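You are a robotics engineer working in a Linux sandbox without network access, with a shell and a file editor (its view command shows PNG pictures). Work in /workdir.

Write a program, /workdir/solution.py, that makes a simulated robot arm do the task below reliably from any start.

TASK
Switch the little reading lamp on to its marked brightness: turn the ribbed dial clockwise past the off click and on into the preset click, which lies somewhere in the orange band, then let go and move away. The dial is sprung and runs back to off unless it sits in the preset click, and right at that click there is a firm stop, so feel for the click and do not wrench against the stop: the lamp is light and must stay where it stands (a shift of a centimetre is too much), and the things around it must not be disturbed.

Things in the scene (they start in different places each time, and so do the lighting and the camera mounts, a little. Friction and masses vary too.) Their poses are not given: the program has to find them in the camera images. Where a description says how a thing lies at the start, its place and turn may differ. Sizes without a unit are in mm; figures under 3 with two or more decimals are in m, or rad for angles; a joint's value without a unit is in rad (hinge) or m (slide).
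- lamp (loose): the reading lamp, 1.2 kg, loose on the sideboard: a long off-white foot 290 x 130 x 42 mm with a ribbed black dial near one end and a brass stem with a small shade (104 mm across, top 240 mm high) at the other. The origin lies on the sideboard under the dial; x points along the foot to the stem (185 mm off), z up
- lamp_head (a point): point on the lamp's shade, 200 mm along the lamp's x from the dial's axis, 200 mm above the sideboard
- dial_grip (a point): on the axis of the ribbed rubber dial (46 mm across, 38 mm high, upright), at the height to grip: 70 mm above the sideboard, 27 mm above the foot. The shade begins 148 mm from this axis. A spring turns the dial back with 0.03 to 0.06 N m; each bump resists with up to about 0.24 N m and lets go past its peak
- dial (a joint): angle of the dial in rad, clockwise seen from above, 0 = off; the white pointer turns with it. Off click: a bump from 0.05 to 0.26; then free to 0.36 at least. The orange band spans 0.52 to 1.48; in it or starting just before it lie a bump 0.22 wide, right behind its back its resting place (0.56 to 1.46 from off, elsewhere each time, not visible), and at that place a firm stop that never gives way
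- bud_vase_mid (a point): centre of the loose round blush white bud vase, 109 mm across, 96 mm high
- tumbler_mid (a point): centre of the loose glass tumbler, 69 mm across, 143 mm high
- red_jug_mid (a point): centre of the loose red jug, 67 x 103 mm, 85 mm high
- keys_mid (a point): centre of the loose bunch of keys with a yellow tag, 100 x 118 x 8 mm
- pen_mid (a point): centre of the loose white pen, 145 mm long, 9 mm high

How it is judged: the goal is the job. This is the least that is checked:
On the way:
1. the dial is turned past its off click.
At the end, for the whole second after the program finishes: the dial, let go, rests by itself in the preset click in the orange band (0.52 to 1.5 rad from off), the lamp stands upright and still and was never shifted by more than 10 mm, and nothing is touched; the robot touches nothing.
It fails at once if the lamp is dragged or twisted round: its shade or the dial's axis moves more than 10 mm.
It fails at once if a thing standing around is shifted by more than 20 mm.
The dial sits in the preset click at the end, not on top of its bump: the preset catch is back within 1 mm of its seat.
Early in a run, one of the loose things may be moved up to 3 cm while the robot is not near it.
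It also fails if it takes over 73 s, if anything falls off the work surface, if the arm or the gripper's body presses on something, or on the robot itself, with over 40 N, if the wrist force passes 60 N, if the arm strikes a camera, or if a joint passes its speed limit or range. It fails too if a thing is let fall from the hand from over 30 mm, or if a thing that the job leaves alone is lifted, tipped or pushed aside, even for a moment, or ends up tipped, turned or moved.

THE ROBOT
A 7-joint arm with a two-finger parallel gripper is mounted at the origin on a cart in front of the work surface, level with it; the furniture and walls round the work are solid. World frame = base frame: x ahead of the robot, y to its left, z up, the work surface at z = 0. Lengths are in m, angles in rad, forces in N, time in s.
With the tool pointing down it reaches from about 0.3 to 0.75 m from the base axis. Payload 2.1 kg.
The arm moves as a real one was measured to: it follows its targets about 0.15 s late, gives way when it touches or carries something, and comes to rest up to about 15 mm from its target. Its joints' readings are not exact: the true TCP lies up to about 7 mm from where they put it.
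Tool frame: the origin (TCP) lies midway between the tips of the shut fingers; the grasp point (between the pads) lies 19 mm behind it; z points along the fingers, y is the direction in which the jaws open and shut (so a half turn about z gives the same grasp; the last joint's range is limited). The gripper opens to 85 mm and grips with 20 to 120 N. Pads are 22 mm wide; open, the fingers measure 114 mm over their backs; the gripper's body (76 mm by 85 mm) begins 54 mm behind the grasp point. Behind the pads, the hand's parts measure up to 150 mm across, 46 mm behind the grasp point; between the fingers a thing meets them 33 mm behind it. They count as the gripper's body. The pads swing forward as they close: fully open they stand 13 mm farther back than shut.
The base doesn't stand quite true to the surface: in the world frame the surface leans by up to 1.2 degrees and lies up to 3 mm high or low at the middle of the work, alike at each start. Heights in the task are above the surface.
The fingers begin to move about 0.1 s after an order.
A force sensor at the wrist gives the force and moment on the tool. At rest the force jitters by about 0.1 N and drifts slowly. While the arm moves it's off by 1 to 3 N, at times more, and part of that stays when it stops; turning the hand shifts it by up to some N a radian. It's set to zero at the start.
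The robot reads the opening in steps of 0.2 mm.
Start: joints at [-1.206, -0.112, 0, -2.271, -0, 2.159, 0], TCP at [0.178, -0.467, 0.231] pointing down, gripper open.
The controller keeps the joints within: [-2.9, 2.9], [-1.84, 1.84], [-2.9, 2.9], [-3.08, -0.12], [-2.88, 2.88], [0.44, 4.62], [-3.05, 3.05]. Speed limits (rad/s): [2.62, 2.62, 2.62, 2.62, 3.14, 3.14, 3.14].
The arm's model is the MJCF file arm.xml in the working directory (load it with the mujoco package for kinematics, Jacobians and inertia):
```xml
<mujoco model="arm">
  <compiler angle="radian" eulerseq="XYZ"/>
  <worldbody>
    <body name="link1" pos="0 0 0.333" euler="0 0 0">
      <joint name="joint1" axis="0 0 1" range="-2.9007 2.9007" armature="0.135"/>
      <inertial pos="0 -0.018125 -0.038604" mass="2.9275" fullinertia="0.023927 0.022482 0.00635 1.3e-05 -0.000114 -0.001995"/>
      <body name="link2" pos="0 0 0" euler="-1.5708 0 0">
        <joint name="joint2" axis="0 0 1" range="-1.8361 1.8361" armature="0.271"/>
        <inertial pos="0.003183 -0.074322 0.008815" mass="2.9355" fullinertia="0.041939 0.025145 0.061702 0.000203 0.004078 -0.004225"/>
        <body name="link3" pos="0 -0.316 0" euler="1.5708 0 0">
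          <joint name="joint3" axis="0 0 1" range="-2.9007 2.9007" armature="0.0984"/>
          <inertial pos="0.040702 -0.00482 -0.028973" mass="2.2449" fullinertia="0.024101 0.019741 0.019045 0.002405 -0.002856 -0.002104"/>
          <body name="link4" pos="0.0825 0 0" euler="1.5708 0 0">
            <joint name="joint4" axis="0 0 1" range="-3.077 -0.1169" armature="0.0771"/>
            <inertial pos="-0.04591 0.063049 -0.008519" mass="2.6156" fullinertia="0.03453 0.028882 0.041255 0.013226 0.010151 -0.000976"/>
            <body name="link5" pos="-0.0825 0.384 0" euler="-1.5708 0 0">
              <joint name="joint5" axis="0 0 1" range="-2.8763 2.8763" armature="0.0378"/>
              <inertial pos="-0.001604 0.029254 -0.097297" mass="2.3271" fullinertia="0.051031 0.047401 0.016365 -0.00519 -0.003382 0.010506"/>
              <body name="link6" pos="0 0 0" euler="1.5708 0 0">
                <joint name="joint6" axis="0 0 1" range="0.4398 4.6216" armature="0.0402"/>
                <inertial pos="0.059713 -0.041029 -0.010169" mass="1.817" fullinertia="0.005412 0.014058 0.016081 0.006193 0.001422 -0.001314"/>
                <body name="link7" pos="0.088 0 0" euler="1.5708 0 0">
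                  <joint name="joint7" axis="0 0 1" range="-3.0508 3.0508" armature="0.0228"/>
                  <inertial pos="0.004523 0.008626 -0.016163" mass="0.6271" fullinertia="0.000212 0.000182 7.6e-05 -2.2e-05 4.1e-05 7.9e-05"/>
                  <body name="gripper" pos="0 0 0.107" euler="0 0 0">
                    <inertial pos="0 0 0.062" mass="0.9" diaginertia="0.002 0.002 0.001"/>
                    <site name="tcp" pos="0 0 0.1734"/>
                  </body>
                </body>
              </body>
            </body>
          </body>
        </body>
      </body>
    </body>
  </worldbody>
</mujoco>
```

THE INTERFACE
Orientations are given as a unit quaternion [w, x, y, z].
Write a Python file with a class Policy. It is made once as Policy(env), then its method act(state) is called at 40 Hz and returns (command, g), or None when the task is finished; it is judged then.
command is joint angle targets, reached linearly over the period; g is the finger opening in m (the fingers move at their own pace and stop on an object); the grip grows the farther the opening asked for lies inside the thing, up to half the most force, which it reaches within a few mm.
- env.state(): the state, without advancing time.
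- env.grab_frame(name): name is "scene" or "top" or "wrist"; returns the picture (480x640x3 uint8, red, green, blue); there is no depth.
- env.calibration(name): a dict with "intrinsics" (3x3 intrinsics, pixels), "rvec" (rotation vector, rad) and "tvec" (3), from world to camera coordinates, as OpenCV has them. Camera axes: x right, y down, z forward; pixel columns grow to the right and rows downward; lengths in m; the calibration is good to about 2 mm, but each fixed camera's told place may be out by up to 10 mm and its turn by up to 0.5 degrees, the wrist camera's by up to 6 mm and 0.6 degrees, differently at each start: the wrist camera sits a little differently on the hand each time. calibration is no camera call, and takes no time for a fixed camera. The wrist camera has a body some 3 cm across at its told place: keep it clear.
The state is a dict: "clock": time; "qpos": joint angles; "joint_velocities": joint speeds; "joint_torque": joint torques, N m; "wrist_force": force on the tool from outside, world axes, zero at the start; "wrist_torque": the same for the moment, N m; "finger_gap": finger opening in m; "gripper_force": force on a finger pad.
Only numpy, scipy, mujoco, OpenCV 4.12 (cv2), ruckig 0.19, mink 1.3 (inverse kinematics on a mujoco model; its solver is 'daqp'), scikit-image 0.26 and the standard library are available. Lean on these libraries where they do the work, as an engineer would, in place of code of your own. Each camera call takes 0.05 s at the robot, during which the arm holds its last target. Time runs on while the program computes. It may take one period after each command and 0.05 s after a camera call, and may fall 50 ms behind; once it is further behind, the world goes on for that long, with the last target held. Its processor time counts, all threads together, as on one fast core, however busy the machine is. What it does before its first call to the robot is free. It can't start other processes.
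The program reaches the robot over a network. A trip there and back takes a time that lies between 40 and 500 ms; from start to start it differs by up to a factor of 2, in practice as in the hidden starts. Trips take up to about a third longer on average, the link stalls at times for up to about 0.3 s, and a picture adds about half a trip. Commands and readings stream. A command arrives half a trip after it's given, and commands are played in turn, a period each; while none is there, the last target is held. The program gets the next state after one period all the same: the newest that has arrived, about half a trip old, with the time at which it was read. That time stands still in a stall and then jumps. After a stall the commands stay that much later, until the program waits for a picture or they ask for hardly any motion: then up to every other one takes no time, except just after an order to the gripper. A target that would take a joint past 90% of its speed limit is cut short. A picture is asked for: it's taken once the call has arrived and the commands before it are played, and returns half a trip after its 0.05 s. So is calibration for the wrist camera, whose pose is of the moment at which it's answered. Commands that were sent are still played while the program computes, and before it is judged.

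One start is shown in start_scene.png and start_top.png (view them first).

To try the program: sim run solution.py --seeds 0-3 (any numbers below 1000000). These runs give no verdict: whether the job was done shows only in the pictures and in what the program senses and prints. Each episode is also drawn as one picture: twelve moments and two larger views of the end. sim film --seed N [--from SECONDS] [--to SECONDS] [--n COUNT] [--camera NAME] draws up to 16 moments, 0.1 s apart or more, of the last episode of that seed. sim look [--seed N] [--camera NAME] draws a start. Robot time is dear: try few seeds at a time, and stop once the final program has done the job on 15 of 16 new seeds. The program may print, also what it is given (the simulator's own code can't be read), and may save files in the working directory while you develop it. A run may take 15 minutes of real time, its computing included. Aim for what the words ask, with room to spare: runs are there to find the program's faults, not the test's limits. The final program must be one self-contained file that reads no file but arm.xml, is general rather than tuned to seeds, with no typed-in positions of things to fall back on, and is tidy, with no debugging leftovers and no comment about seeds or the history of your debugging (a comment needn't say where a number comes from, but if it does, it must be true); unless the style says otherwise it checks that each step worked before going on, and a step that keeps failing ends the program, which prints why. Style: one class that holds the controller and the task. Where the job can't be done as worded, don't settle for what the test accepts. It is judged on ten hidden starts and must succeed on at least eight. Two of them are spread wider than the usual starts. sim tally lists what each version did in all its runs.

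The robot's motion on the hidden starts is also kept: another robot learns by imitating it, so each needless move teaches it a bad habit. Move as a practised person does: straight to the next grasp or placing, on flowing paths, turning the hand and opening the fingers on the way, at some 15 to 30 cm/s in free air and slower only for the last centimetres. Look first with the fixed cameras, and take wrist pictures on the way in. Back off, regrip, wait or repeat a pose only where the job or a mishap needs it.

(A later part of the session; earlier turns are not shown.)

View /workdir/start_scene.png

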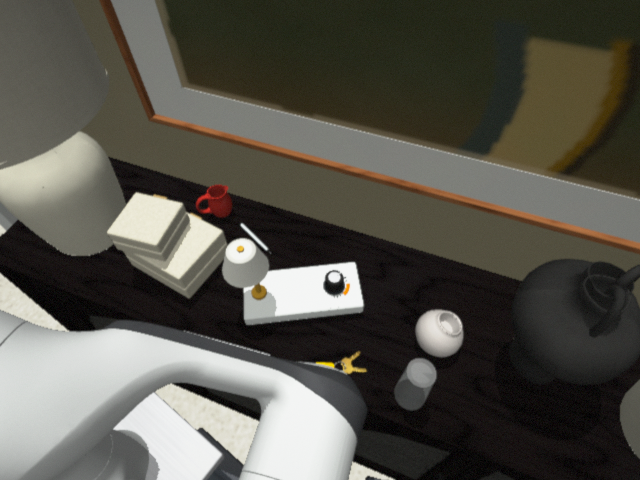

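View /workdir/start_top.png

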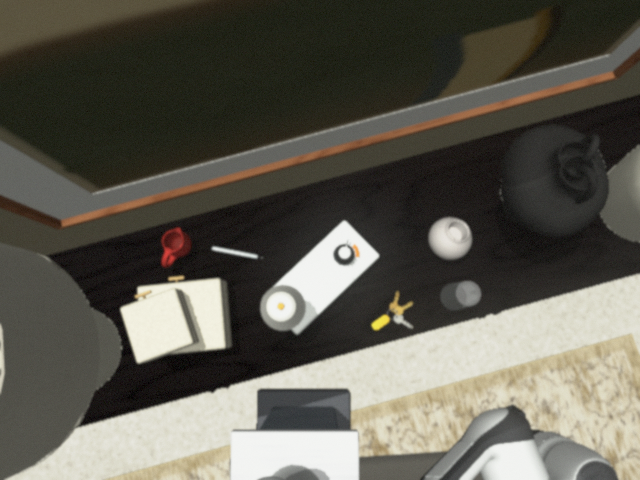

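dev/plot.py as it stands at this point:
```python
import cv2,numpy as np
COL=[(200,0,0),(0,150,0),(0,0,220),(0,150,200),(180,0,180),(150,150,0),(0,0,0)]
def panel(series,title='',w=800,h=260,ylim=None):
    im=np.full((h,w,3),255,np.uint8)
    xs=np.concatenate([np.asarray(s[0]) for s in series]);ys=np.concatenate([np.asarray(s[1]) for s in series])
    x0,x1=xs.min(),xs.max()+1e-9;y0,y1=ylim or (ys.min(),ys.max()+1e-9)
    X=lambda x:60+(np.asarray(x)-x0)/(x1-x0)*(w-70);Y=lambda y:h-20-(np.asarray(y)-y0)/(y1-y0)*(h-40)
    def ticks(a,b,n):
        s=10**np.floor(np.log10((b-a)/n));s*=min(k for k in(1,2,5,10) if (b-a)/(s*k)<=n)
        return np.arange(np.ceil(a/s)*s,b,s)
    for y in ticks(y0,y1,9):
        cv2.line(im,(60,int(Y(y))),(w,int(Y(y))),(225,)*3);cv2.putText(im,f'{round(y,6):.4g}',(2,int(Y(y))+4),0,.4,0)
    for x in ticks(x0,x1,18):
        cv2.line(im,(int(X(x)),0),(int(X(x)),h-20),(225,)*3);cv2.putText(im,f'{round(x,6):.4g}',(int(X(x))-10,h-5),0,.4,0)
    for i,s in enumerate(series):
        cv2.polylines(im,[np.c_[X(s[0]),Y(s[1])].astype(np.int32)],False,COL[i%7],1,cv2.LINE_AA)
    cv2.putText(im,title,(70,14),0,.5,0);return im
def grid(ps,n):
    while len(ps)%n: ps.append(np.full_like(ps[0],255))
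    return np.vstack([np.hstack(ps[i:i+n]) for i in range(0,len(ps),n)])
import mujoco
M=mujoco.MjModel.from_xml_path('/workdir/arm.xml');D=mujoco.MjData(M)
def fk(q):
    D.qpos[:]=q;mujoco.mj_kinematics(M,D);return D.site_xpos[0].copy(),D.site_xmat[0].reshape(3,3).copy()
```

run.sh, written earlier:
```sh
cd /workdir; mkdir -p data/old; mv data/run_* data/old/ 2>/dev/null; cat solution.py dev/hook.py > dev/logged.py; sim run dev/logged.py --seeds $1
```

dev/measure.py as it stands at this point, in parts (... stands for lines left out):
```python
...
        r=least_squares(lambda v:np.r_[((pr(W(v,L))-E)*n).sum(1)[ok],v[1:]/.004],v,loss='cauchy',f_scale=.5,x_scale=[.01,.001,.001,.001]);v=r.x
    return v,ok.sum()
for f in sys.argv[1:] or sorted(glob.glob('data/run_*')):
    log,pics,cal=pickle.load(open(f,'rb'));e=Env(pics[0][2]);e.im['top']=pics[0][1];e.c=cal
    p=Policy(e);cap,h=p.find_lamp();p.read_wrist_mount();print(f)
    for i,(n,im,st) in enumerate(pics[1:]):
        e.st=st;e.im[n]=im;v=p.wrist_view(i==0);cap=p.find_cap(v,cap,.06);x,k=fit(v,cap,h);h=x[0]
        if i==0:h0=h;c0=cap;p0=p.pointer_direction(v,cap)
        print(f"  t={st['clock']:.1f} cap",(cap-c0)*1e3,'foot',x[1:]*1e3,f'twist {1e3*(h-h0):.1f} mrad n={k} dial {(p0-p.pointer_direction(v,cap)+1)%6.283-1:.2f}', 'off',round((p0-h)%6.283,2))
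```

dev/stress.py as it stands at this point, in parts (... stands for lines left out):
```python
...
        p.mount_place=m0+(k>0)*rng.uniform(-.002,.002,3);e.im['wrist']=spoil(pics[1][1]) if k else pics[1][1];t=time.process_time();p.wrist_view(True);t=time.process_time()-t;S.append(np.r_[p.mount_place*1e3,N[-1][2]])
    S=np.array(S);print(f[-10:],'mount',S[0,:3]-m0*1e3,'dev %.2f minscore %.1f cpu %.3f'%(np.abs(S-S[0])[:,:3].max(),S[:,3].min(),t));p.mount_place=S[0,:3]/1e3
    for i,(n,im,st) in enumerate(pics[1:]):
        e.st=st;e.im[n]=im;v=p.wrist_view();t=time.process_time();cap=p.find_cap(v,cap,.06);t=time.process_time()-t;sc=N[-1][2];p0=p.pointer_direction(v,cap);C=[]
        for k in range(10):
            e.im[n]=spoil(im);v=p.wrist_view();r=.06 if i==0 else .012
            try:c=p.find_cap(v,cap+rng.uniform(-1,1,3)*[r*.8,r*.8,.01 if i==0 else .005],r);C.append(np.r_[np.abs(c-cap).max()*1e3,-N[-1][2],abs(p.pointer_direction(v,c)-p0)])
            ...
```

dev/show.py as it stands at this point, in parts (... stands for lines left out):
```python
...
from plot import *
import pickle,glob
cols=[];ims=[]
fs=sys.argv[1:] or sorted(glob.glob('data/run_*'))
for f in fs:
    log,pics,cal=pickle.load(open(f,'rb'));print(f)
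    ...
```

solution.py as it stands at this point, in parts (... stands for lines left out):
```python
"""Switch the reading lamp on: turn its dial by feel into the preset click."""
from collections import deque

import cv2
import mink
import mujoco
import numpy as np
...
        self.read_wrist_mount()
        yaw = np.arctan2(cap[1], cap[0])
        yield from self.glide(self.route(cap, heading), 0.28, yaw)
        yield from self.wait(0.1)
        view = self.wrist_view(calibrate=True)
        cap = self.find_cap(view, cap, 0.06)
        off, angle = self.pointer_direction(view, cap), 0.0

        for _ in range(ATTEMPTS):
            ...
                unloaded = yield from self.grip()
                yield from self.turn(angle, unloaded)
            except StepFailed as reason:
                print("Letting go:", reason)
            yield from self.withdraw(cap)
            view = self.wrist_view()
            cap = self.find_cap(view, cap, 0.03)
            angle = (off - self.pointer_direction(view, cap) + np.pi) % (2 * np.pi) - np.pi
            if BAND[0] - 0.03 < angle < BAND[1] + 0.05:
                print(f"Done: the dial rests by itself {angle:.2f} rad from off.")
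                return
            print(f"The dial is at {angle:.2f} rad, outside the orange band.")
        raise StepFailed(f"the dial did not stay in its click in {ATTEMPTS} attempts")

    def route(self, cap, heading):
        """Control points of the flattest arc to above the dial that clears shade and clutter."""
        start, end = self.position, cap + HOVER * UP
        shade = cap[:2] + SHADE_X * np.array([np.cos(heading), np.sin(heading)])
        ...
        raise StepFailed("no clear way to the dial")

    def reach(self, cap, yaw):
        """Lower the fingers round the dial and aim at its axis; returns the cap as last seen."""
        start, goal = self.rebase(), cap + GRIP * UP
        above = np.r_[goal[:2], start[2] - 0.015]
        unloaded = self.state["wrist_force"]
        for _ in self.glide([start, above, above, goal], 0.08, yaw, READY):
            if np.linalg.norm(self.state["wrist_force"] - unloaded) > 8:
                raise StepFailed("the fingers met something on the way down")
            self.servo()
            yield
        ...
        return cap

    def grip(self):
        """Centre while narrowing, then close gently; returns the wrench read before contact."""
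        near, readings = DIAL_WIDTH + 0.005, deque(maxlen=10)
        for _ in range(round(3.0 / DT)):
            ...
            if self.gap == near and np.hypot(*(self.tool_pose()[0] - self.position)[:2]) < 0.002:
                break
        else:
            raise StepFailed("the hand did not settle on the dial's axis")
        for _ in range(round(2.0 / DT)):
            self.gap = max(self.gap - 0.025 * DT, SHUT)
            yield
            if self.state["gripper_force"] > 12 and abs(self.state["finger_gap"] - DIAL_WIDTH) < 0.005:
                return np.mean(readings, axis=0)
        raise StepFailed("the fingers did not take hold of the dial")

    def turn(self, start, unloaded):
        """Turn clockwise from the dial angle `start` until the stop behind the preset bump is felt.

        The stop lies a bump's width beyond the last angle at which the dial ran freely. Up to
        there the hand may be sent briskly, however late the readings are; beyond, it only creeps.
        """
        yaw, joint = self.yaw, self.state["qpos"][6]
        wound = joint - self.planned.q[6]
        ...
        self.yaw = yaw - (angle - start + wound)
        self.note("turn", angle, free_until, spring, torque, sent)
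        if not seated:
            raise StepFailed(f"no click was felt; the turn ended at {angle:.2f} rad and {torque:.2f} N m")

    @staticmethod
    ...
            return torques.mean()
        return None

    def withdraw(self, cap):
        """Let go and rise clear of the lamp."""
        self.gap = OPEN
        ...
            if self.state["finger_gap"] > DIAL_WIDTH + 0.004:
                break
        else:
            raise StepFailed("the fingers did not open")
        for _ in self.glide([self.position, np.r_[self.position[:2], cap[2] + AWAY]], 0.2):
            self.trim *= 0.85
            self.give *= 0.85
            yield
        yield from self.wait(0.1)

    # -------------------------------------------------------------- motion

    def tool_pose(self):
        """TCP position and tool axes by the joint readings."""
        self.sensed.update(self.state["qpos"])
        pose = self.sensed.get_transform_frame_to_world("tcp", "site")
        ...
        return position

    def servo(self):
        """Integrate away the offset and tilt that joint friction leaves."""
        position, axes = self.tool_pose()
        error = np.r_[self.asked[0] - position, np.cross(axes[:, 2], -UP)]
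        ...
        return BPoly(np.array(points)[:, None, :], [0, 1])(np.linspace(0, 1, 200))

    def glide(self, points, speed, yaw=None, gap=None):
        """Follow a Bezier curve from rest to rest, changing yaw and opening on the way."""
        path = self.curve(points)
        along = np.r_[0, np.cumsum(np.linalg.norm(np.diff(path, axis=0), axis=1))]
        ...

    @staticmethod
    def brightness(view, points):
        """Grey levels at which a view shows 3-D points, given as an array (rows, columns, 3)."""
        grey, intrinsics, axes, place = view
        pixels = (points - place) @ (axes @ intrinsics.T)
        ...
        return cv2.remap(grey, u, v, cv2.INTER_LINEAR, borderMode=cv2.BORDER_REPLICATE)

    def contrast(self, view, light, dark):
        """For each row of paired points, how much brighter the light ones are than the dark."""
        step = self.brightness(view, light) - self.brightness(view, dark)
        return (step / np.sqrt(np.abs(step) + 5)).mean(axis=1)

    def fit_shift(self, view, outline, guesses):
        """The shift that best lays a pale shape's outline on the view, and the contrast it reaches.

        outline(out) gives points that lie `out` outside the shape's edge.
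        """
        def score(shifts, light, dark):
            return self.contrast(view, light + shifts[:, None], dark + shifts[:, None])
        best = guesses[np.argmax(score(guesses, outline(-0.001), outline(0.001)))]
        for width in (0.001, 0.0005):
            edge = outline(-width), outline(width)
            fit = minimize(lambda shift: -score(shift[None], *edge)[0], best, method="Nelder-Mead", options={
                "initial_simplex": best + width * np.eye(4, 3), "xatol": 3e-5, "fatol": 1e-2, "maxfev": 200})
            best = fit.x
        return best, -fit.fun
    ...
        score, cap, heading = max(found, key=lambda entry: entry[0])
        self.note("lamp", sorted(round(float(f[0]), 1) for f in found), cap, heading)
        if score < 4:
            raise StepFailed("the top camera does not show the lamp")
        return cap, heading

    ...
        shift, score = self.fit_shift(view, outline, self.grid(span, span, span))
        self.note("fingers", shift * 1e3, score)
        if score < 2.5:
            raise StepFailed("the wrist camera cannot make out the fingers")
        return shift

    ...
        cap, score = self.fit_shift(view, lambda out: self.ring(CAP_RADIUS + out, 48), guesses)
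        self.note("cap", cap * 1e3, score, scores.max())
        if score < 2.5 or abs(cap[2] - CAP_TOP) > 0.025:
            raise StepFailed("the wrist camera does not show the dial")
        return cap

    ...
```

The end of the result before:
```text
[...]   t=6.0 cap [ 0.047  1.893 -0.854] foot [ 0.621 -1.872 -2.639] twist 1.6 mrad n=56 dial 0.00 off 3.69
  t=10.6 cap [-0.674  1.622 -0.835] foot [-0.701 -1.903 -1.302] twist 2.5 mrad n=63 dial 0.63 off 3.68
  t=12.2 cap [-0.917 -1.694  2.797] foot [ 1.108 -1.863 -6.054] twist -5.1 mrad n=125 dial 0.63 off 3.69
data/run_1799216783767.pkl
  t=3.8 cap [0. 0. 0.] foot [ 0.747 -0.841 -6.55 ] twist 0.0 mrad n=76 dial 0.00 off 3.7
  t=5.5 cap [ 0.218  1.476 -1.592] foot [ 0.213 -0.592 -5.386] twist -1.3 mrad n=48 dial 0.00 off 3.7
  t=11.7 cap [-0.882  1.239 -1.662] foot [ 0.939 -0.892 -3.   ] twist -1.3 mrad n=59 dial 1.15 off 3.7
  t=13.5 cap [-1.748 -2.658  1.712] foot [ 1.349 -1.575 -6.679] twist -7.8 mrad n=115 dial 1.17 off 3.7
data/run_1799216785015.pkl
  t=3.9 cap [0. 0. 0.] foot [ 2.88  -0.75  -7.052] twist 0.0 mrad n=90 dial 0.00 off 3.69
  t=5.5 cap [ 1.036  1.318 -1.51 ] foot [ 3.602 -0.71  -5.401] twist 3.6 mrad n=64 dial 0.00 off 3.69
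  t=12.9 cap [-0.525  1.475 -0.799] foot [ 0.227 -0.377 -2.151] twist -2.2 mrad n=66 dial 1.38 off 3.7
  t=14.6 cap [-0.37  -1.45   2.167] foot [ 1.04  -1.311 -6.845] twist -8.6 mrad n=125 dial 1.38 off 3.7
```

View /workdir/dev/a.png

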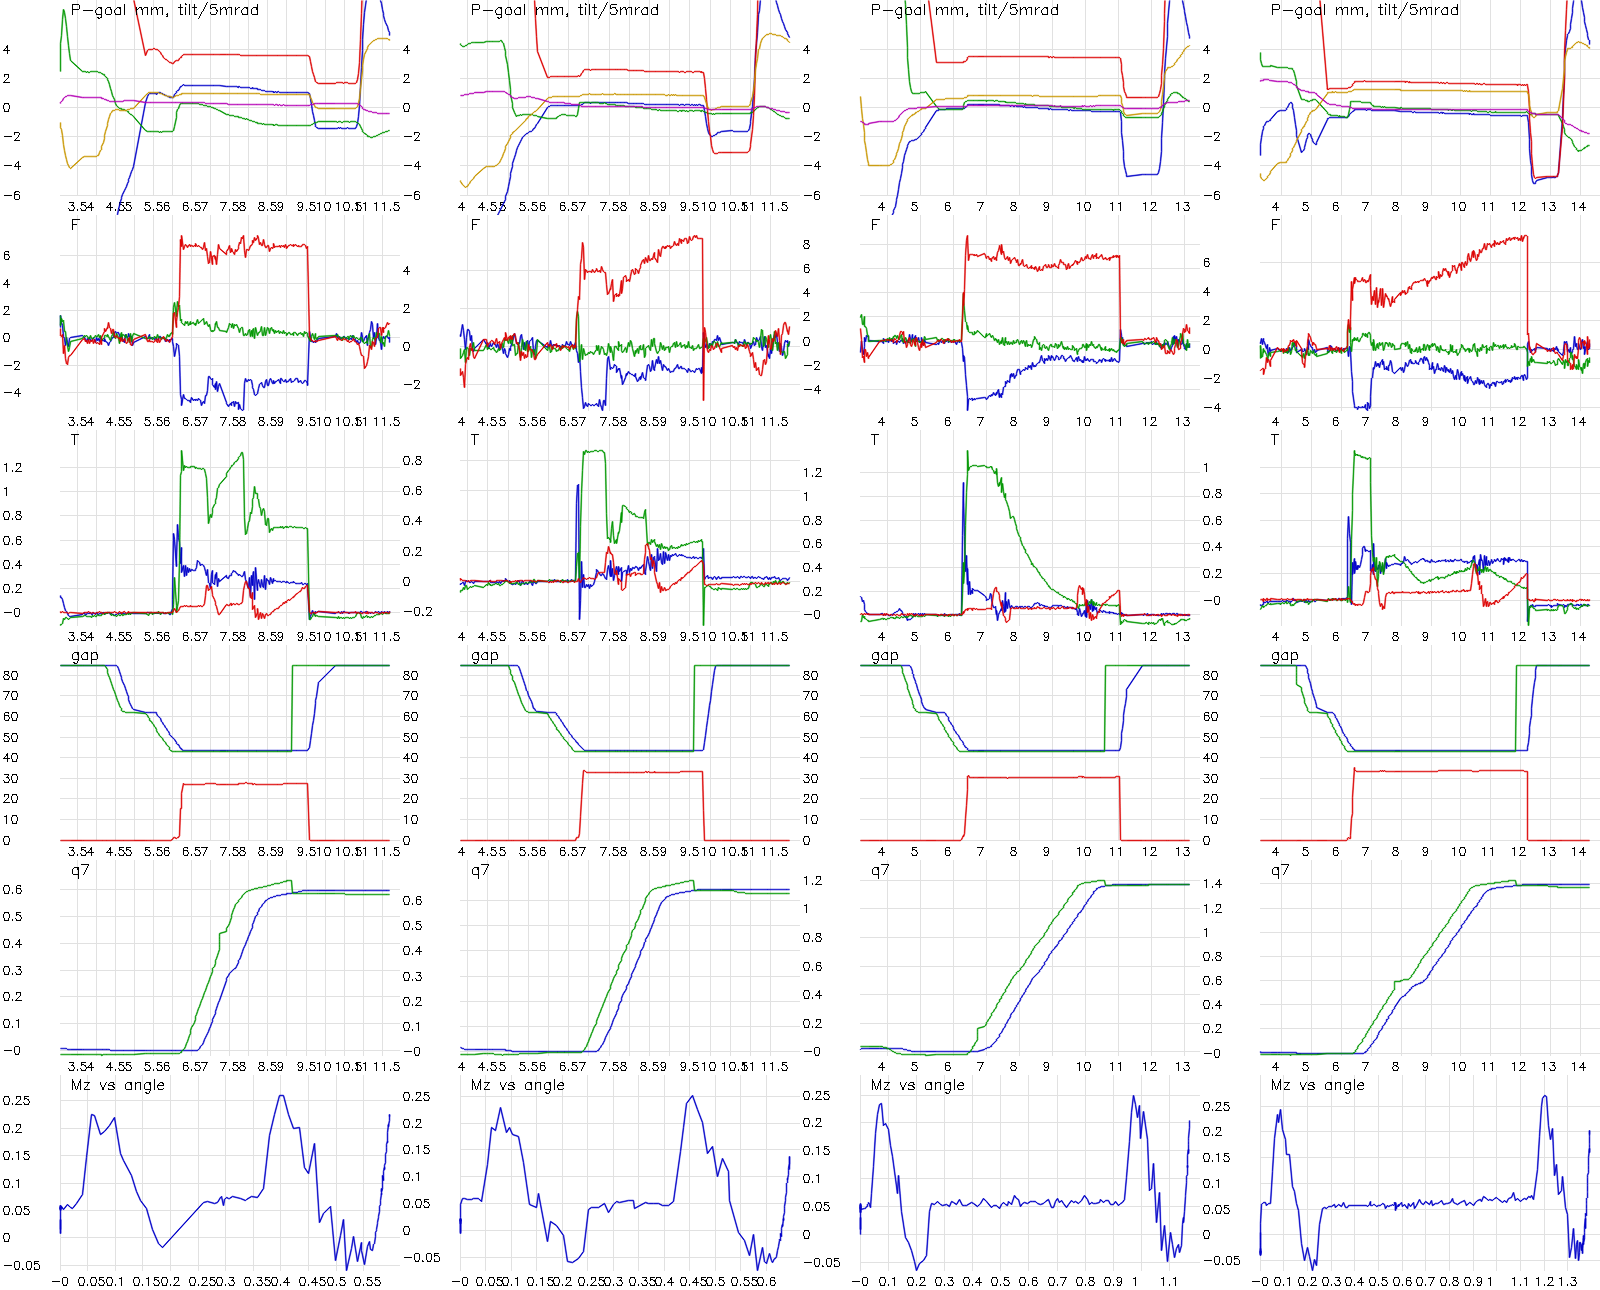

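```bash
cd /workdir; cat > solution.py <<'E'
"""Switch the reading lamp on: turn its dial by feel into the preset click.

The top camera finds the lamp and the wrist camera centres the hand on the dial. The wrist moment
tells where the preset bump begins, and so where the stop is, before the hand gets there.
"""
from collections import deque

import cv2
import mink
import mujoco
import numpy as np
import ruckig
from scipy.interpolate import BPoly
from scipy.optimize import minimize
from scipy.spatial.transform import Rotation

DT = 0.025
LAG_STEPS = 16                       # periods from a command to its effect in the readings
UP = np.array([0.0, 0.0, 1.0])
ATTEMPTS = 3

# The lamp, in its own frame.
FOOT_END, FOOT_SIDE, FOOT_TOP = -0.065, 0.065, 0.043
DIAL_WIDTH = 0.046
CAP_RADIUS, CAP_TOP = 0.0147, 0.082  # the pale disc on top of the dial
SHADE_X, SHADE_RADIUS, SHADE_TOP = 0.2, 0.052, 0.24
BAND = (0.52, 1.48)
FIRST_BUMP, BUMP = 0.34, 0.22        # earliest start and width of the preset bump
CLUTTER_TOP = 0.143

# The hand. Each open finger shows the wrist camera a pale strip that ends in a tab (tool frame).
OPEN, READY, SHUT = 0.085, 0.062, 0.043
HAND_RADIUS = 0.075
STRIP_X, STRIP_Y, STRIP_Z, TAB_X = -0.0085, (0.0451, 0.0503), (-0.0131, -0.0473), -0.0044
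WRIST_TURN = 0.3                     # rad; keeps the wide parts of the hand away from the wall
WRIST_SLACK = 0.015                  # rad by which friction keeps the last joint short of its target

HOVER, GRIP, AWAY = 0.045, -0.026, 0.125  # heights of the TCP above the dial's cap
TURN, CREEP = 0.4, 0.035             # rad/s
JAMMED = 0.38                        # N m, more than any bump
PRESS = 8.0                          # N, holds the lamp down while its dial is turned


class Policy:
    """The task is a generator: each yield is one period, and a failed step raises RuntimeError."""

    def __init__(self, env):
        self.env = env
        model = mujoco.MjModel.from_xml_path("arm.xml")
        self.sensed = mink.Configuration(model)
        self.planned = mink.Configuration(model)
        self.tool_task = mink.FrameTask("tcp", "site", 1.0, 0.5)
        self.elbow_task = mink.PostureTask(model, [0, 0, 0.02, 0, 0, 0, 0])

        self.state = env.state()
        self.planned.update(self.state["qpos"])
        self.elbow_task.set_target_from_configuration(self.planned)
        self.position, tool = self.tool_pose()
        self.yaw = np.arctan2(tool[1, 0], tool[0, 0])
        self.gap = OPEN
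        self.trim = np.zeros(6)      # shift and tilt added to the reference against joint friction
        self.give = np.zeros(3)      # shift added to the reference by force while the dial is held
        self.asked = deque([self.position] * LAG_STEPS, maxlen=LAG_STEPS)

        self.intrinsics, axes, place = self.camera("wrist")
        self.mount_axes, self.mount_place = tool.T @ axes, tool.T @ (place - self.position)
        self.mount_corrected = False
        self.steps = self.task()

    def act(self, state):
        self.state = state
        try:
            next(self.steps)
        except StopIteration:
            return None
        except RuntimeError as reason:
            print("Stopped:", reason)
            return None
        self.asked.append(self.position)
        return self.joint_targets(), self.gap

    # ---------------------------------------------------------------- task

    def task(self):
        cap, heading = self.find_lamp()
        yaw = np.arctan2(cap[1], cap[0]) - WRIST_TURN
        yield from self.glide(self.route(cap, heading), 0.28, yaw)
        cap, off = yield from self.inspect(cap, 0.06)
        angle = 0.0
        for _ in range(ATTEMPTS):
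            try:
                cap = yield from self.reach(cap, yaw)
                unloaded = yield from self.grip()
                yield from self.turn(angle, unloaded)
            except RuntimeError as reason:
                print("Letting go:", reason)
            yield from self.withdraw(cap)
            cap, pointer = yield from self.inspect(cap, 0.03)
            angle = (off - pointer + np.pi) % (2 * np.pi) - np.pi
            if BAND[0] < angle < BAND[1] + 0.04:
                print(f"Done: the dial rests by itself {angle:.2f} rad from off.")
                return
            print(f"The dial is at {angle:.2f} rad, outside the orange band.")
        raise RuntimeError(f"the dial did not stay in its click in {ATTEMPTS} attempts")

    def route(self, cap, heading):
        """Control points of the flattest arc to above the dial that clears shade and clutter."""
        start, end = self.position, cap + HOVER * UP
        shade = cap[:2] + SHADE_X * np.array([np.cos(heading), np.sin(heading)])
        for rise in np.arange(0.08, 0.5, 0.01):
            corner = end + rise * UP
            points = [start, (start + corner) / 2, corner, corner, end]
            path = self.curve(points)
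            near_shade = np.hypot(*(path[:, :2] - shade).T) < SHADE_RADIUS + HAND_RADIUS + 0.04
            off_dial = np.hypot(*(path[:, :2] - cap[:2]).T) > 0.04
            floor = np.maximum(near_shade * SHADE_TOP, off_dial * CLUTTER_TOP)
            if (path[:, 2] > floor + 0.03).all():
                return points
        raise RuntimeError("there is no clear way to the dial")

    def inspect(self, guess, reach):
        """The cap and the pointer's bearing, seen from above; rises for a better view if it must."""
        for attempt in range(ATTEMPTS):
            if attempt:
                yield from self.glide([self.position, self.position + 0.03 * UP], 0.15)
            yield from self.wait(0.1)
            try:
                view = self.wrist_view()
                cap = self.find_cap(view, guess, reach + 0.02 * attempt)
                return cap, self.pointer_bearing(view, cap)
            except RuntimeError as reason:
                print("Poor view:", reason)
        raise RuntimeError("the wrist camera gave no usable view of the dial")

    def reach(self, cap, yaw):
        """Lower the fingers round the dial and aim at its axis; returns the cap as last seen."""
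        start, goal = self.rebase(), cap + GRIP * UP
        above = np.r_[goal[:2], start[2] - 0.015]
        unloaded = self.wrench()[:3]
        for _ in self.glide([start, above, above, goal], 0.08, yaw, READY):
            if np.linalg.norm(self.wrench()[:3] - unloaded) > 8:
                raise RuntimeError("the fingers met something on the way down")
            self.servo()
            yield
        for _ in self.wait(0.15):
            self.servo()
            yield
        seen = self.find_cap(self.wrist_view(), cap, 0.012)
        if np.linalg.norm(seen - cap) > 0.012:
            raise RuntimeError("the dial is not where it was seen from above")
        self.position = seen + GRIP * UP
        return seen

    def grip(self):
        """Centre while narrowing, then close gently; returns the wrench read before contact."""
        near, readings = DIAL_WIDTH + 0.005, deque(maxlen=10)
        for _ in self.wait(3.0):
            self.gap = max(self.gap - 0.03 * DT, near)
            readings.append(self.wrench())
            self.servo()
            yield
            if self.gap == near and np.hypot(*(self.tool_pose()[0] - self.position)[:2]) < 0.002:
                break
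        else:
            raise RuntimeError("the hand did not settle on the dial's axis")
        for _ in self.wait(2.0):
            self.gap = max(self.gap - 0.025 * DT, SHUT)
            yield
            if self.state["gripper_force"] > 12 and abs(self.state["finger_gap"] - DIAL_WIDTH) < 0.005:
                return np.mean(readings, axis=0)
        raise RuntimeError("the fingers did not take hold of the dial")

    def turn(self, start, unloaded):
        """Turn clockwise from the dial angle `start` until the stop behind the preset bump is felt.

        The stop lies at least a bump's width beyond the last angle at which the dial ran freely. Up
        to there the hand may be sent briskly, however late the readings are; beyond, it only creeps.
        """
        joint_at_off = self.state["qpos"][6] - start
        sent, speed = self.planned.q[6] - joint_at_off, 0.0
        yaw_at_off = self.yaw + sent
        free_until, spring, clicked = FIRST_BUMP, 0.06, False
        angles, torques = [], []
        for _ in self.wait(15.0):
            load = self.wrench() - unloaded
            angles.append(self.state["qpos"][6] - joint_at_off)
            torques.append(load[5])
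            angle, torque = angles[-1], np.median(torques[-3:])
            level = None if clicked else self.free_running(np.array(angles), np.array(torques))
            if level is not None:
                free_until, spring = max(free_until, angle), level
            # Past its peak the bump pulls the dial on; the next rise of the torque is the stop.
            clicked = clicked or (angle > free_until + 0.08 and torque < spring - 0.05)
            seated = clicked and angle > free_until + BUMP - 0.04 and torque > spring + 0.04
            if seated or torque > JAMMED or angle > BAND[1] + 0.1:
                break
            room = free_until + BUMP + WRIST_SLACK - sent
            speed = min(np.clip(room / 0.12, CREEP, TURN), speed + 2.0 * DT)
            sent += speed * DT
            self.yaw = yaw_at_off - sent
            self.comply(load[:3])
            yield
        self.yaw = yaw_at_off - angle
        if not seated:
            raise RuntimeError(f"no click was felt; the turn ended at {angle:.2f} rad and {torque:.2f} N m")

    @staticmethod
    def free_running(angles, torques):
        """The spring's torque, if it alone was felt over the last stretch and without a gap; else None."""
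        earlier = np.flatnonzero(angles <= angles[-1] - 0.06)
        if angles[-1] < FIRST_BUMP - 0.04 or len(earlier) == 0:
            return None
        angles, torques = angles[earlier[-1]:], torques[earlier[-1]:]
        if np.diff(angles).max() < 0.045 and np.ptp(torques) < 0.05 and -0.01 < torques.mean() < 0.14:
            return torques.mean()
        return None

    def withdraw(self, cap):
        """Let go, then rise off the dial and draw back from the wall."""
        self.gap = OPEN
        for _ in self.wait(2.0):
            self.give *= 0.85
            yield
            if self.state["finger_gap"] > DIAL_WIDTH + 0.004:
                break
        else:
            raise RuntimeError("the fingers did not open")
        start = self.position
        back = -0.035 * np.r_[cap[:2], 0] / np.hypot(*cap[:2])
        for _ in self.glide([start, start + 0.04 * UP, cap + back + 0.04 * UP, cap + back + AWAY * UP], 0.2):
            self.trim *= 0.85
            self.give *= 0.85
            yield

    # -------------------------------------------------------------- motion

    def tool_pose(self):
        """TCP position and tool axes by the joint readings."""
        self.sensed.update(self.state["qpos"])
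        pose = self.sensed.get_transform_frame_to_world("tcp", "site")
        return pose.translation().copy(), pose.rotation().as_matrix()

    def wrench(self):
        return np.r_[self.state["wrist_force"], self.state["wrist_torque"]]

    def joint_targets(self):
        axes = Rotation.from_rotvec(self.trim[3:]) * Rotation.from_euler("xz", [np.pi, self.yaw])
        self.tool_task.set_target(mink.SE3.from_rotation_and_translation(
            mink.SO3.from_matrix(axes.as_matrix()), self.position + self.trim[:3] + self.give))
        for _ in range(2):
            step = mink.solve_ik(self.planned, [self.tool_task, self.elbow_task], 1.0, "daqp", 1e-6)
            self.planned.integrate_inplace(step, 1.0)
        return self.planned.q.copy()

    def rebase(self):
        """Take the place where the hand is as the reference, without moving the command."""
        position = self.tool_pose()[0]
        self.trim[:3] += self.position - position
        self.asked.extend([position] * LAG_STEPS)
        self.position = position
        return position

    def servo(self):
        """Integrate away the offset and tilt that joint friction leaves."""
        position, axes = self.tool_pose()
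        error = np.r_[self.asked[0] - position, np.cross(axes[:, 2], -UP)]
        gain = np.array([1.6, 1.6, 0.5, 1.6, 1.6, 0.0])
        limit = np.array([0.02, 0.02, 0.01, 0.06, 0.06, 0.06])
        self.trim = np.clip(self.trim + gain * DT * error, -limit, limit)

    def comply(self, force):
        """Give way to sideways force, so that the lamp is not dragged, and bear down lightly."""
        excess = force - PRESS * UP
        excess -= np.clip(excess, -1.0, 1.0)
        self.give = np.clip(self.give + 0.001 * DT * excess, -0.006, 0.006)

    @staticmethod
    def curve(points):
        return BPoly(np.array(points)[:, None, :], [0, 1])(np.linspace(0, 1, 200))

    def glide(self, points, speed, yaw=None, gap=None):
        """Follow a Bezier curve from rest to rest, changing yaw and opening on the way."""
        path = self.curve(points)
        along = np.r_[0, np.cumsum(np.linalg.norm(np.diff(path, axis=0), axis=1))]
        plan, timing = ruckig.InputParameter(1), ruckig.Trajectory(1)
        plan.current_position, plan.target_position = [0.0], [along[-1]]
        plan.max_velocity, plan.max_acceleration, plan.max_jerk = [speed], [0.5], [3.0]
        ruckig.Ruckig(1).calculate(plan, timing)
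        yaws = self.yaw, self.yaw if yaw is None else yaw
        gaps = self.gap, self.gap if gap is None else gap
        for t in np.arange(DT, timing.duration + DT, DT):
            s = timing.at_time(min(t, timing.duration))[0][0]
            self.position = np.array([np.interp(s, along, axis) for axis in path.T])
            self.yaw = np.interp(s / along[-1], [0, 0.9], yaws)
            self.gap = np.interp(s / along[-1], [0.5, 1], gaps)
            yield

    @staticmethod
    def wait(seconds):
        return range(round(seconds / DT))

    # -------------------------------------------------------------- vision
    # A view is (grey picture, intrinsics, camera axes, camera place).

    def camera(self, name):
        """Intrinsics, axes and place of a camera in the world, as told."""
        told = self.env.calibration(name)
        axes = Rotation.from_rotvec(told["rvec"]).as_matrix().T
        return np.asarray(told["intrinsics"]), axes, -axes @ told["tvec"]

    def picture(self, name):
        frame = self.env.grab_frame(name)
        self.state = self.env.state()
        return cv2.GaussianBlur(cv2.cvtColor(frame, cv2.COLOR_RGB2GRAY).astype(np.float32), (0, 0), 0.8)

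    def wrist_view(self):
        """The first one, taken with the hand open, also corrects the camera's place on the hand."""
        grey = self.picture("wrist")
        if not self.mount_corrected:
            self.mount_place = self.mount_place - self.finger_shift(grey)
            self.mount_corrected = True
        position, tool = self.tool_pose()
        return grey, self.intrinsics, tool @ self.mount_axes, position + tool @ self.mount_place

    @staticmethod
    def ring(radius, count, z=0.0):
        angles = np.arange(count) * 2 * np.pi / count
        return np.c_[radius * np.cos(angles), radius * np.sin(angles), np.full(count, z)]

    @staticmethod
    def grid(xs, ys, zs):
        return np.stack(np.meshgrid(xs, ys, zs, indexing="ij"), axis=-1).reshape(-1, 3)

    @staticmethod
    def brightness(view, points):
        """Grey levels at which a view shows 3-D points, given as an array (rows, columns, 3)."""
        grey, intrinsics, axes, place = view
        pixels = (points - place) @ (axes @ intrinsics.T)
        u, v = (pixels[..., :2] / pixels[..., 2:]).astype(np.float32).transpose(2, 0, 1)
        return cv2.remap(grey, u, v, cv2.INTER_LINEAR, borderMode=cv2.BORDER_REPLICATE)

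    def contrast(self, view, light, dark):
        """For each row of paired points, how much brighter the light ones are than the dark."""
        step = self.brightness(view, light) - self.brightness(view, dark)
        return (step / np.sqrt(np.abs(step) + 5)).mean(axis=1)

    def fit_shift(self, view, outline, guesses):
        """The shift that best lays a pale shape's outline on the view, and the contrast it reaches.

        outline(out) gives points that lie `out` outside the shape's edge.
        """
        def score(shifts, light, dark):
            return self.contrast(view, light + shifts[:, None], dark + shifts[:, None])

        best = guesses[np.argmax(score(guesses, outline(-0.001), outline(0.001)))]
        for width in (0.001, 0.0005):
            edge = outline(-width), outline(width)
            options = {"initial_simplex": best + width * np.eye(4, 3), "xatol": 3e-5, "fatol": 1e-2, "maxfev": 200}
            fit = minimize(lambda shift: -score(shift[None], *edge)[0], best, method="Nelder-Mead", options=options)
            best = fit.x
        return best, -fit.fun

    def find_lamp(self):
        """The dial's cap and the lamp's heading, from the top camera."""
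        for _ in range(ATTEMPTS):
            score, cap, heading = self.match_lamp((self.picture("top"), *self.camera("top")))
            if score > 5:
                return cap, heading
        raise RuntimeError("the top camera does not show the lamp")

    def match_lamp(self, view):
        """Score, cap and heading of the best dark ring near the end of a pale oblong."""
        cell, half = 0.003, 16
        xs, ys = np.arange(0.2, 0.9, cell), np.arange(-0.6, 0.6, cell)
        plan = self.grid(xs, ys, [(FOOT_TOP + CAP_TOP) / 2]).reshape(len(xs), len(ys), 3)
        radius = cell * np.hypot(*np.mgrid[-half:half + 1, -half:half + 1])
        pattern = np.float32((radius < CAP_RADIUS) | (radius > DIAL_WIDTH / 2 + 0.002))
        match = cv2.matchTemplate(self.brightness(view, plan), pattern, cv2.TM_CCOEFF_NORMED)

        headings = np.radians(np.arange(0, 360, 2))
        turns = Rotation.from_rotvec(headings[:, None] * UP).as_matrix().transpose(0, 2, 1)
        light, dark = (np.r_[self.grid(np.linspace(-0.05, 0.12, 12), [-FOOT_SIDE - out, FOOT_SIDE + out], [0]),
                             self.grid([FOOT_END - out], np.linspace(-0.05, 0.05, 8), [0])] @ turns
                       for out in (-0.008, 0.008))
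        found = []
        for _ in range(5):
            _, likeness, _, (j, i) = cv2.minMaxLoc(match)
            cv2.circle(match, (j, i), half, -1, -1)
            foot = np.r_[plan[i + half, j + half, :2], FOOT_TOP]
            scores = self.contrast(view, foot + light, foot + dark)
            found.append((likeness * scores.max(), np.r_[foot[:2], CAP_TOP], headings[scores.argmax()]))
        return max(found, key=lambda entry: entry[0])

    def finger_shift(self, grey):
        """How far the open fingers appear from where the camera's told mount puts them."""
        (inner, outer), (tip, root) = STRIP_Y, STRIP_Z

        def outline(out):
            finger = np.r_[self.grid([STRIP_X], [inner - out], np.linspace(tip - 0.002, root + 0.001, 10)),
                           self.grid([STRIP_X], [outer + out], np.linspace(root + 0.006, root + 0.001, 4)),
                           self.grid(np.linspace(STRIP_X + 0.0005, TAB_X - 0.001, 4), [inner - out], [root]),
                           self.grid([TAB_X + out], np.linspace(inner + 0.0005, inner + 0.0015, 4), [root])]
            return np.r_[finger, finger * [1, -1, 1]]

        view = grey, self.intrinsics, self.mount_axes, self.mount_place
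        span = np.linspace(-0.0096, 0.0096, 17)
        shift, score = self.fit_shift(view, outline, self.grid(span, span, span))
        if score < 2.5:
            raise RuntimeError("the wrist camera cannot make out the fingers")
        return shift

    def find_cap(self, view, guess, reach):
        """Centre of the dial's cap, a pale disc in a dark ring on a pale foot, within reach of a guess."""
        span = np.arange(-reach, reach, 0.002)
        places = (guess + self.grid(span, span, [0]))[:, None]
        disc, rim, foot = self.ring(0.011, 16), self.ring(0.0185, 16), self.ring(0.045, 16, FOOT_TOP - CAP_TOP)
        scores = (self.contrast(view, places + disc, places + rim)
                  + 0.5 * self.contrast(view, places + foot, places + rim))
        rough = places[scores.argmax(), 0]

        sight = rough - view[3]
        span = np.linspace(-0.005, 0.005, 11)
        offsets = self.grid(span, span, 3 * span) @ np.r_[np.eye(2, 3), [sight / sight[2]]]
        cap, score = self.fit_shift(view, lambda out: self.ring(CAP_RADIUS + out, 48), rough + offsets)
        if score < 2.5 or abs(cap[2] - CAP_TOP) > 0.025:
            raise RuntimeError("the wrist camera does not show the dial")
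        return cap

    def pointer_bearing(self, view, cap):
        """Bearing in the world of the white pointer where it crosses the dark ring."""
        rings = np.array([cap + self.ring(radius, 360) for radius in (0.017, 0.018, 0.019)])
        level = self.brightness(view, rings).min(axis=0)
        ridge = level - np.maximum(np.roll(level, 12), np.roll(level, -12))
        return np.radians(sum(np.roll(ridge, k) for k in range(-3, 4)).argmax())
E
sed -i 's/yield from self.wait(0.1)/yield from self.periods(0.1)/; s/self\.wait(/self.periods(/; s/def wait(seconds)/def periods(seconds)/' solution.py
python - <<'E'
h=open('/workdir/dev/hook.py').read()
h=h[:h.index('    def withdraw')]+'''    def fit_shift(s, *a):
        r = super().fit_shift(*a); print(round(s.state['clock'], 2), r[0] * 1e3, round(r[1], 1)); return r
'''
open('/workdir/dev/hook.py','w').write(h)
m=open('/workdir/dev/measure.py').read().replace("p.read_wrist_mount();","").replace("p.wrist_view(i==0)","p.wrist_view()").replace("pointer_direction","pointer_bearing").replace("e=Env(pics[0][2])","e=Env(log[0][0])")
open('/workdir/dev/measure.py','w').write(m)
E
cat > dev/summ.py <<'E'
import sys;sys.path.insert(0,'dev')
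from plot import *
import pickle,glob
for f in sorted(glob.glob('data/run_*')):
    log,pics,cal=pickle.load(open(f,'rb'));G=lambda k:np.array([l[0][k] for l in log])
    q=G('qpos')[:,6];T=G('wrist_torque');F=G('wrist_force');gf=G('gripper_force');i0=np.argmax(gf>.5);on=gf>10;i1=np.flatnonzero(on)[-1]
    m=T[:,2]-T[i0-14:i0-4,2].mean();a=q-q[i0];F=F-F[i0-14:i0-4].mean(0)
    print(f[-10:],f'turned {a[i1]:.2f} peak {m[on].max():.2f} stop {m[on&(a>a[i1]-.04)].max():.2f} Fxy {np.hypot(*F[on,:2].T).max():.1f} Fz {F[on,2].max():.1f} grip {np.median(gf[on]):.0f} after-release F {np.abs(F[i1+6:]).max():.1f} Mxy {np.abs(T[i1+6:,:2]-T[-1,:2]).max():.2f}')
E
bash dev/run.sh 10,35,31; python dev/summ.py; python dev/measure.py; python dev/show.py
```

View /workdir/dev/b.png

```text
seed 10: ran (13.92 s)
  peaks (forces smoothed over 0.04 s; joint_speed as a share of its limit): {'wrist_N': 6.17, 'joint_speed': 0.25}
  printed:
    4.17 [3.092 4.131 1.625] 6.5
    4.17 [631.364 -16.397  88.517] 6.6
    5.94 [631.527 -14.558  87.018] 7.6
    12.57 [629.541 -18.227  90.556] 6.1
    Done: the dial rests by itself 1.05 rad from off.
    data/run_1799217011966.pkl
seed 35: ran (13.36 s, 0.05 s of it while the program computed)
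  peaks (forces smoothed over 0.04 s; joint_speed as a share of its limit): {'wrist_N': 6.28, 'joint_speed': 0.25}
  printed:
    4.42 [ 3.28  -0.944  2.856] 6.0
    4.42 [610.196  66.395  88.018] 6.5
    6.03 [610.036  68.509  86.671] 7.3
    11.99 [607.871  64.089  91.255] 7.9
    Done: the dial rests by itself 0.72 rad from off.
    data/run_1799217009812.pkl
seed 31: ran (13.63 s)
  peaks (forces smoothed over 0.04 s; joint_speed as a share of its limit): {'wrist_N': 7.23, 'joint_speed': 0.27}
  printed:
    3.45 [-3.43  -3.825 -1.938] 4.9
    3.45 [ 656.863 -212.688   88.886] 6.9
    4.99 [ 656.645 -211.565   86.941] 6.7
    12.28 [ 654.517 -214.475   92.184] 8.0
    Done: the dial rests by itself 1.12 rad from off.
    data/run_1799217011279.pkl
seed 10 drawn, picture: /workdir/pics/film_18_10.png
seed 31 drawn, picture: /workdir/pics/film_18_31.png
seed 35 drawn, picture: /workdir/pics/film_18_35.png
3 run
009812.pkl turned 0.72 peak 0.26 stop 0.17 Fxy 3.6 Fz 6.3 grip 23 after-release F 1.8 Mxy 0.09
011279.pkl turned 1.13 peak 0.25 stop 0.23 Fxy 3.7 Fz 7.0 grip 32 after-release F 1.5 Mxy 0.06
011966.pkl turned 1.04 peak 0.26 stop 0.18 Fxy 4.0 Fz 6.7 grip 35 after-release F 1.3 Mxy 0.09
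data/run_1799217009812.pkl
  t=4.4 cap [0. 0. 0.] foot [ 1.901 -1.236 -5.37 ] twist 0.0 mrad n=102 dial 0.00 off 3.7
  t=6.0 cap [ 0.043  2.059 -1.74 ] foot [ 2.246 -0.709 -3.744] twist 2.3 mrad n=63 dial 0.00 off 3.69
  t=12.0 cap [-1.97  -2.46   2.542] foot [-1.8   -0.985 -1.957] twist -4.0 mrad n=109 dial 0.72 off 3.7
data/run_1799217011279.pkl
  t=3.5 cap [0. 0. 0.] foot [ 1.198 -0.13  -4.094] twist 0.0 mrad n=100 dial 0.00 off 3.71
  t=5.0 cap [-0.18   1.192 -2.022] foot [ 0.586  1.17  -1.37 ] twist -0.7 mrad n=54 dial 0.02 off 3.71
  t=12.3 cap [-2.09  -2.258  1.928] foot [  1.629  -3.824 -10.697] twist -4.0 mrad n=118 dial 1.12 off 3.72
data/run_1799217011966.pkl
  t=4.2 cap [0. 0. 0.] foot [-0.217 -1.926 -2.711] twist 0.0 mrad n=105 dial 0.00 off 3.69
  t=5.9 cap [ 0.287  1.803 -1.777] foot [ 0.358 -1.646 -2.178] twist 1.8 mrad n=55 dial 0.00 off 3.69
  t=12.6 cap [-1.814 -1.911  2.108] foot [-2.184 -0.646 -0.392] twist -6.8 mrad n=107 dial 1.03 off 3.7
data/run_1799217009812.pkl
data/run_1799217011279.pkl
data/run_1799217011966.pkl
```

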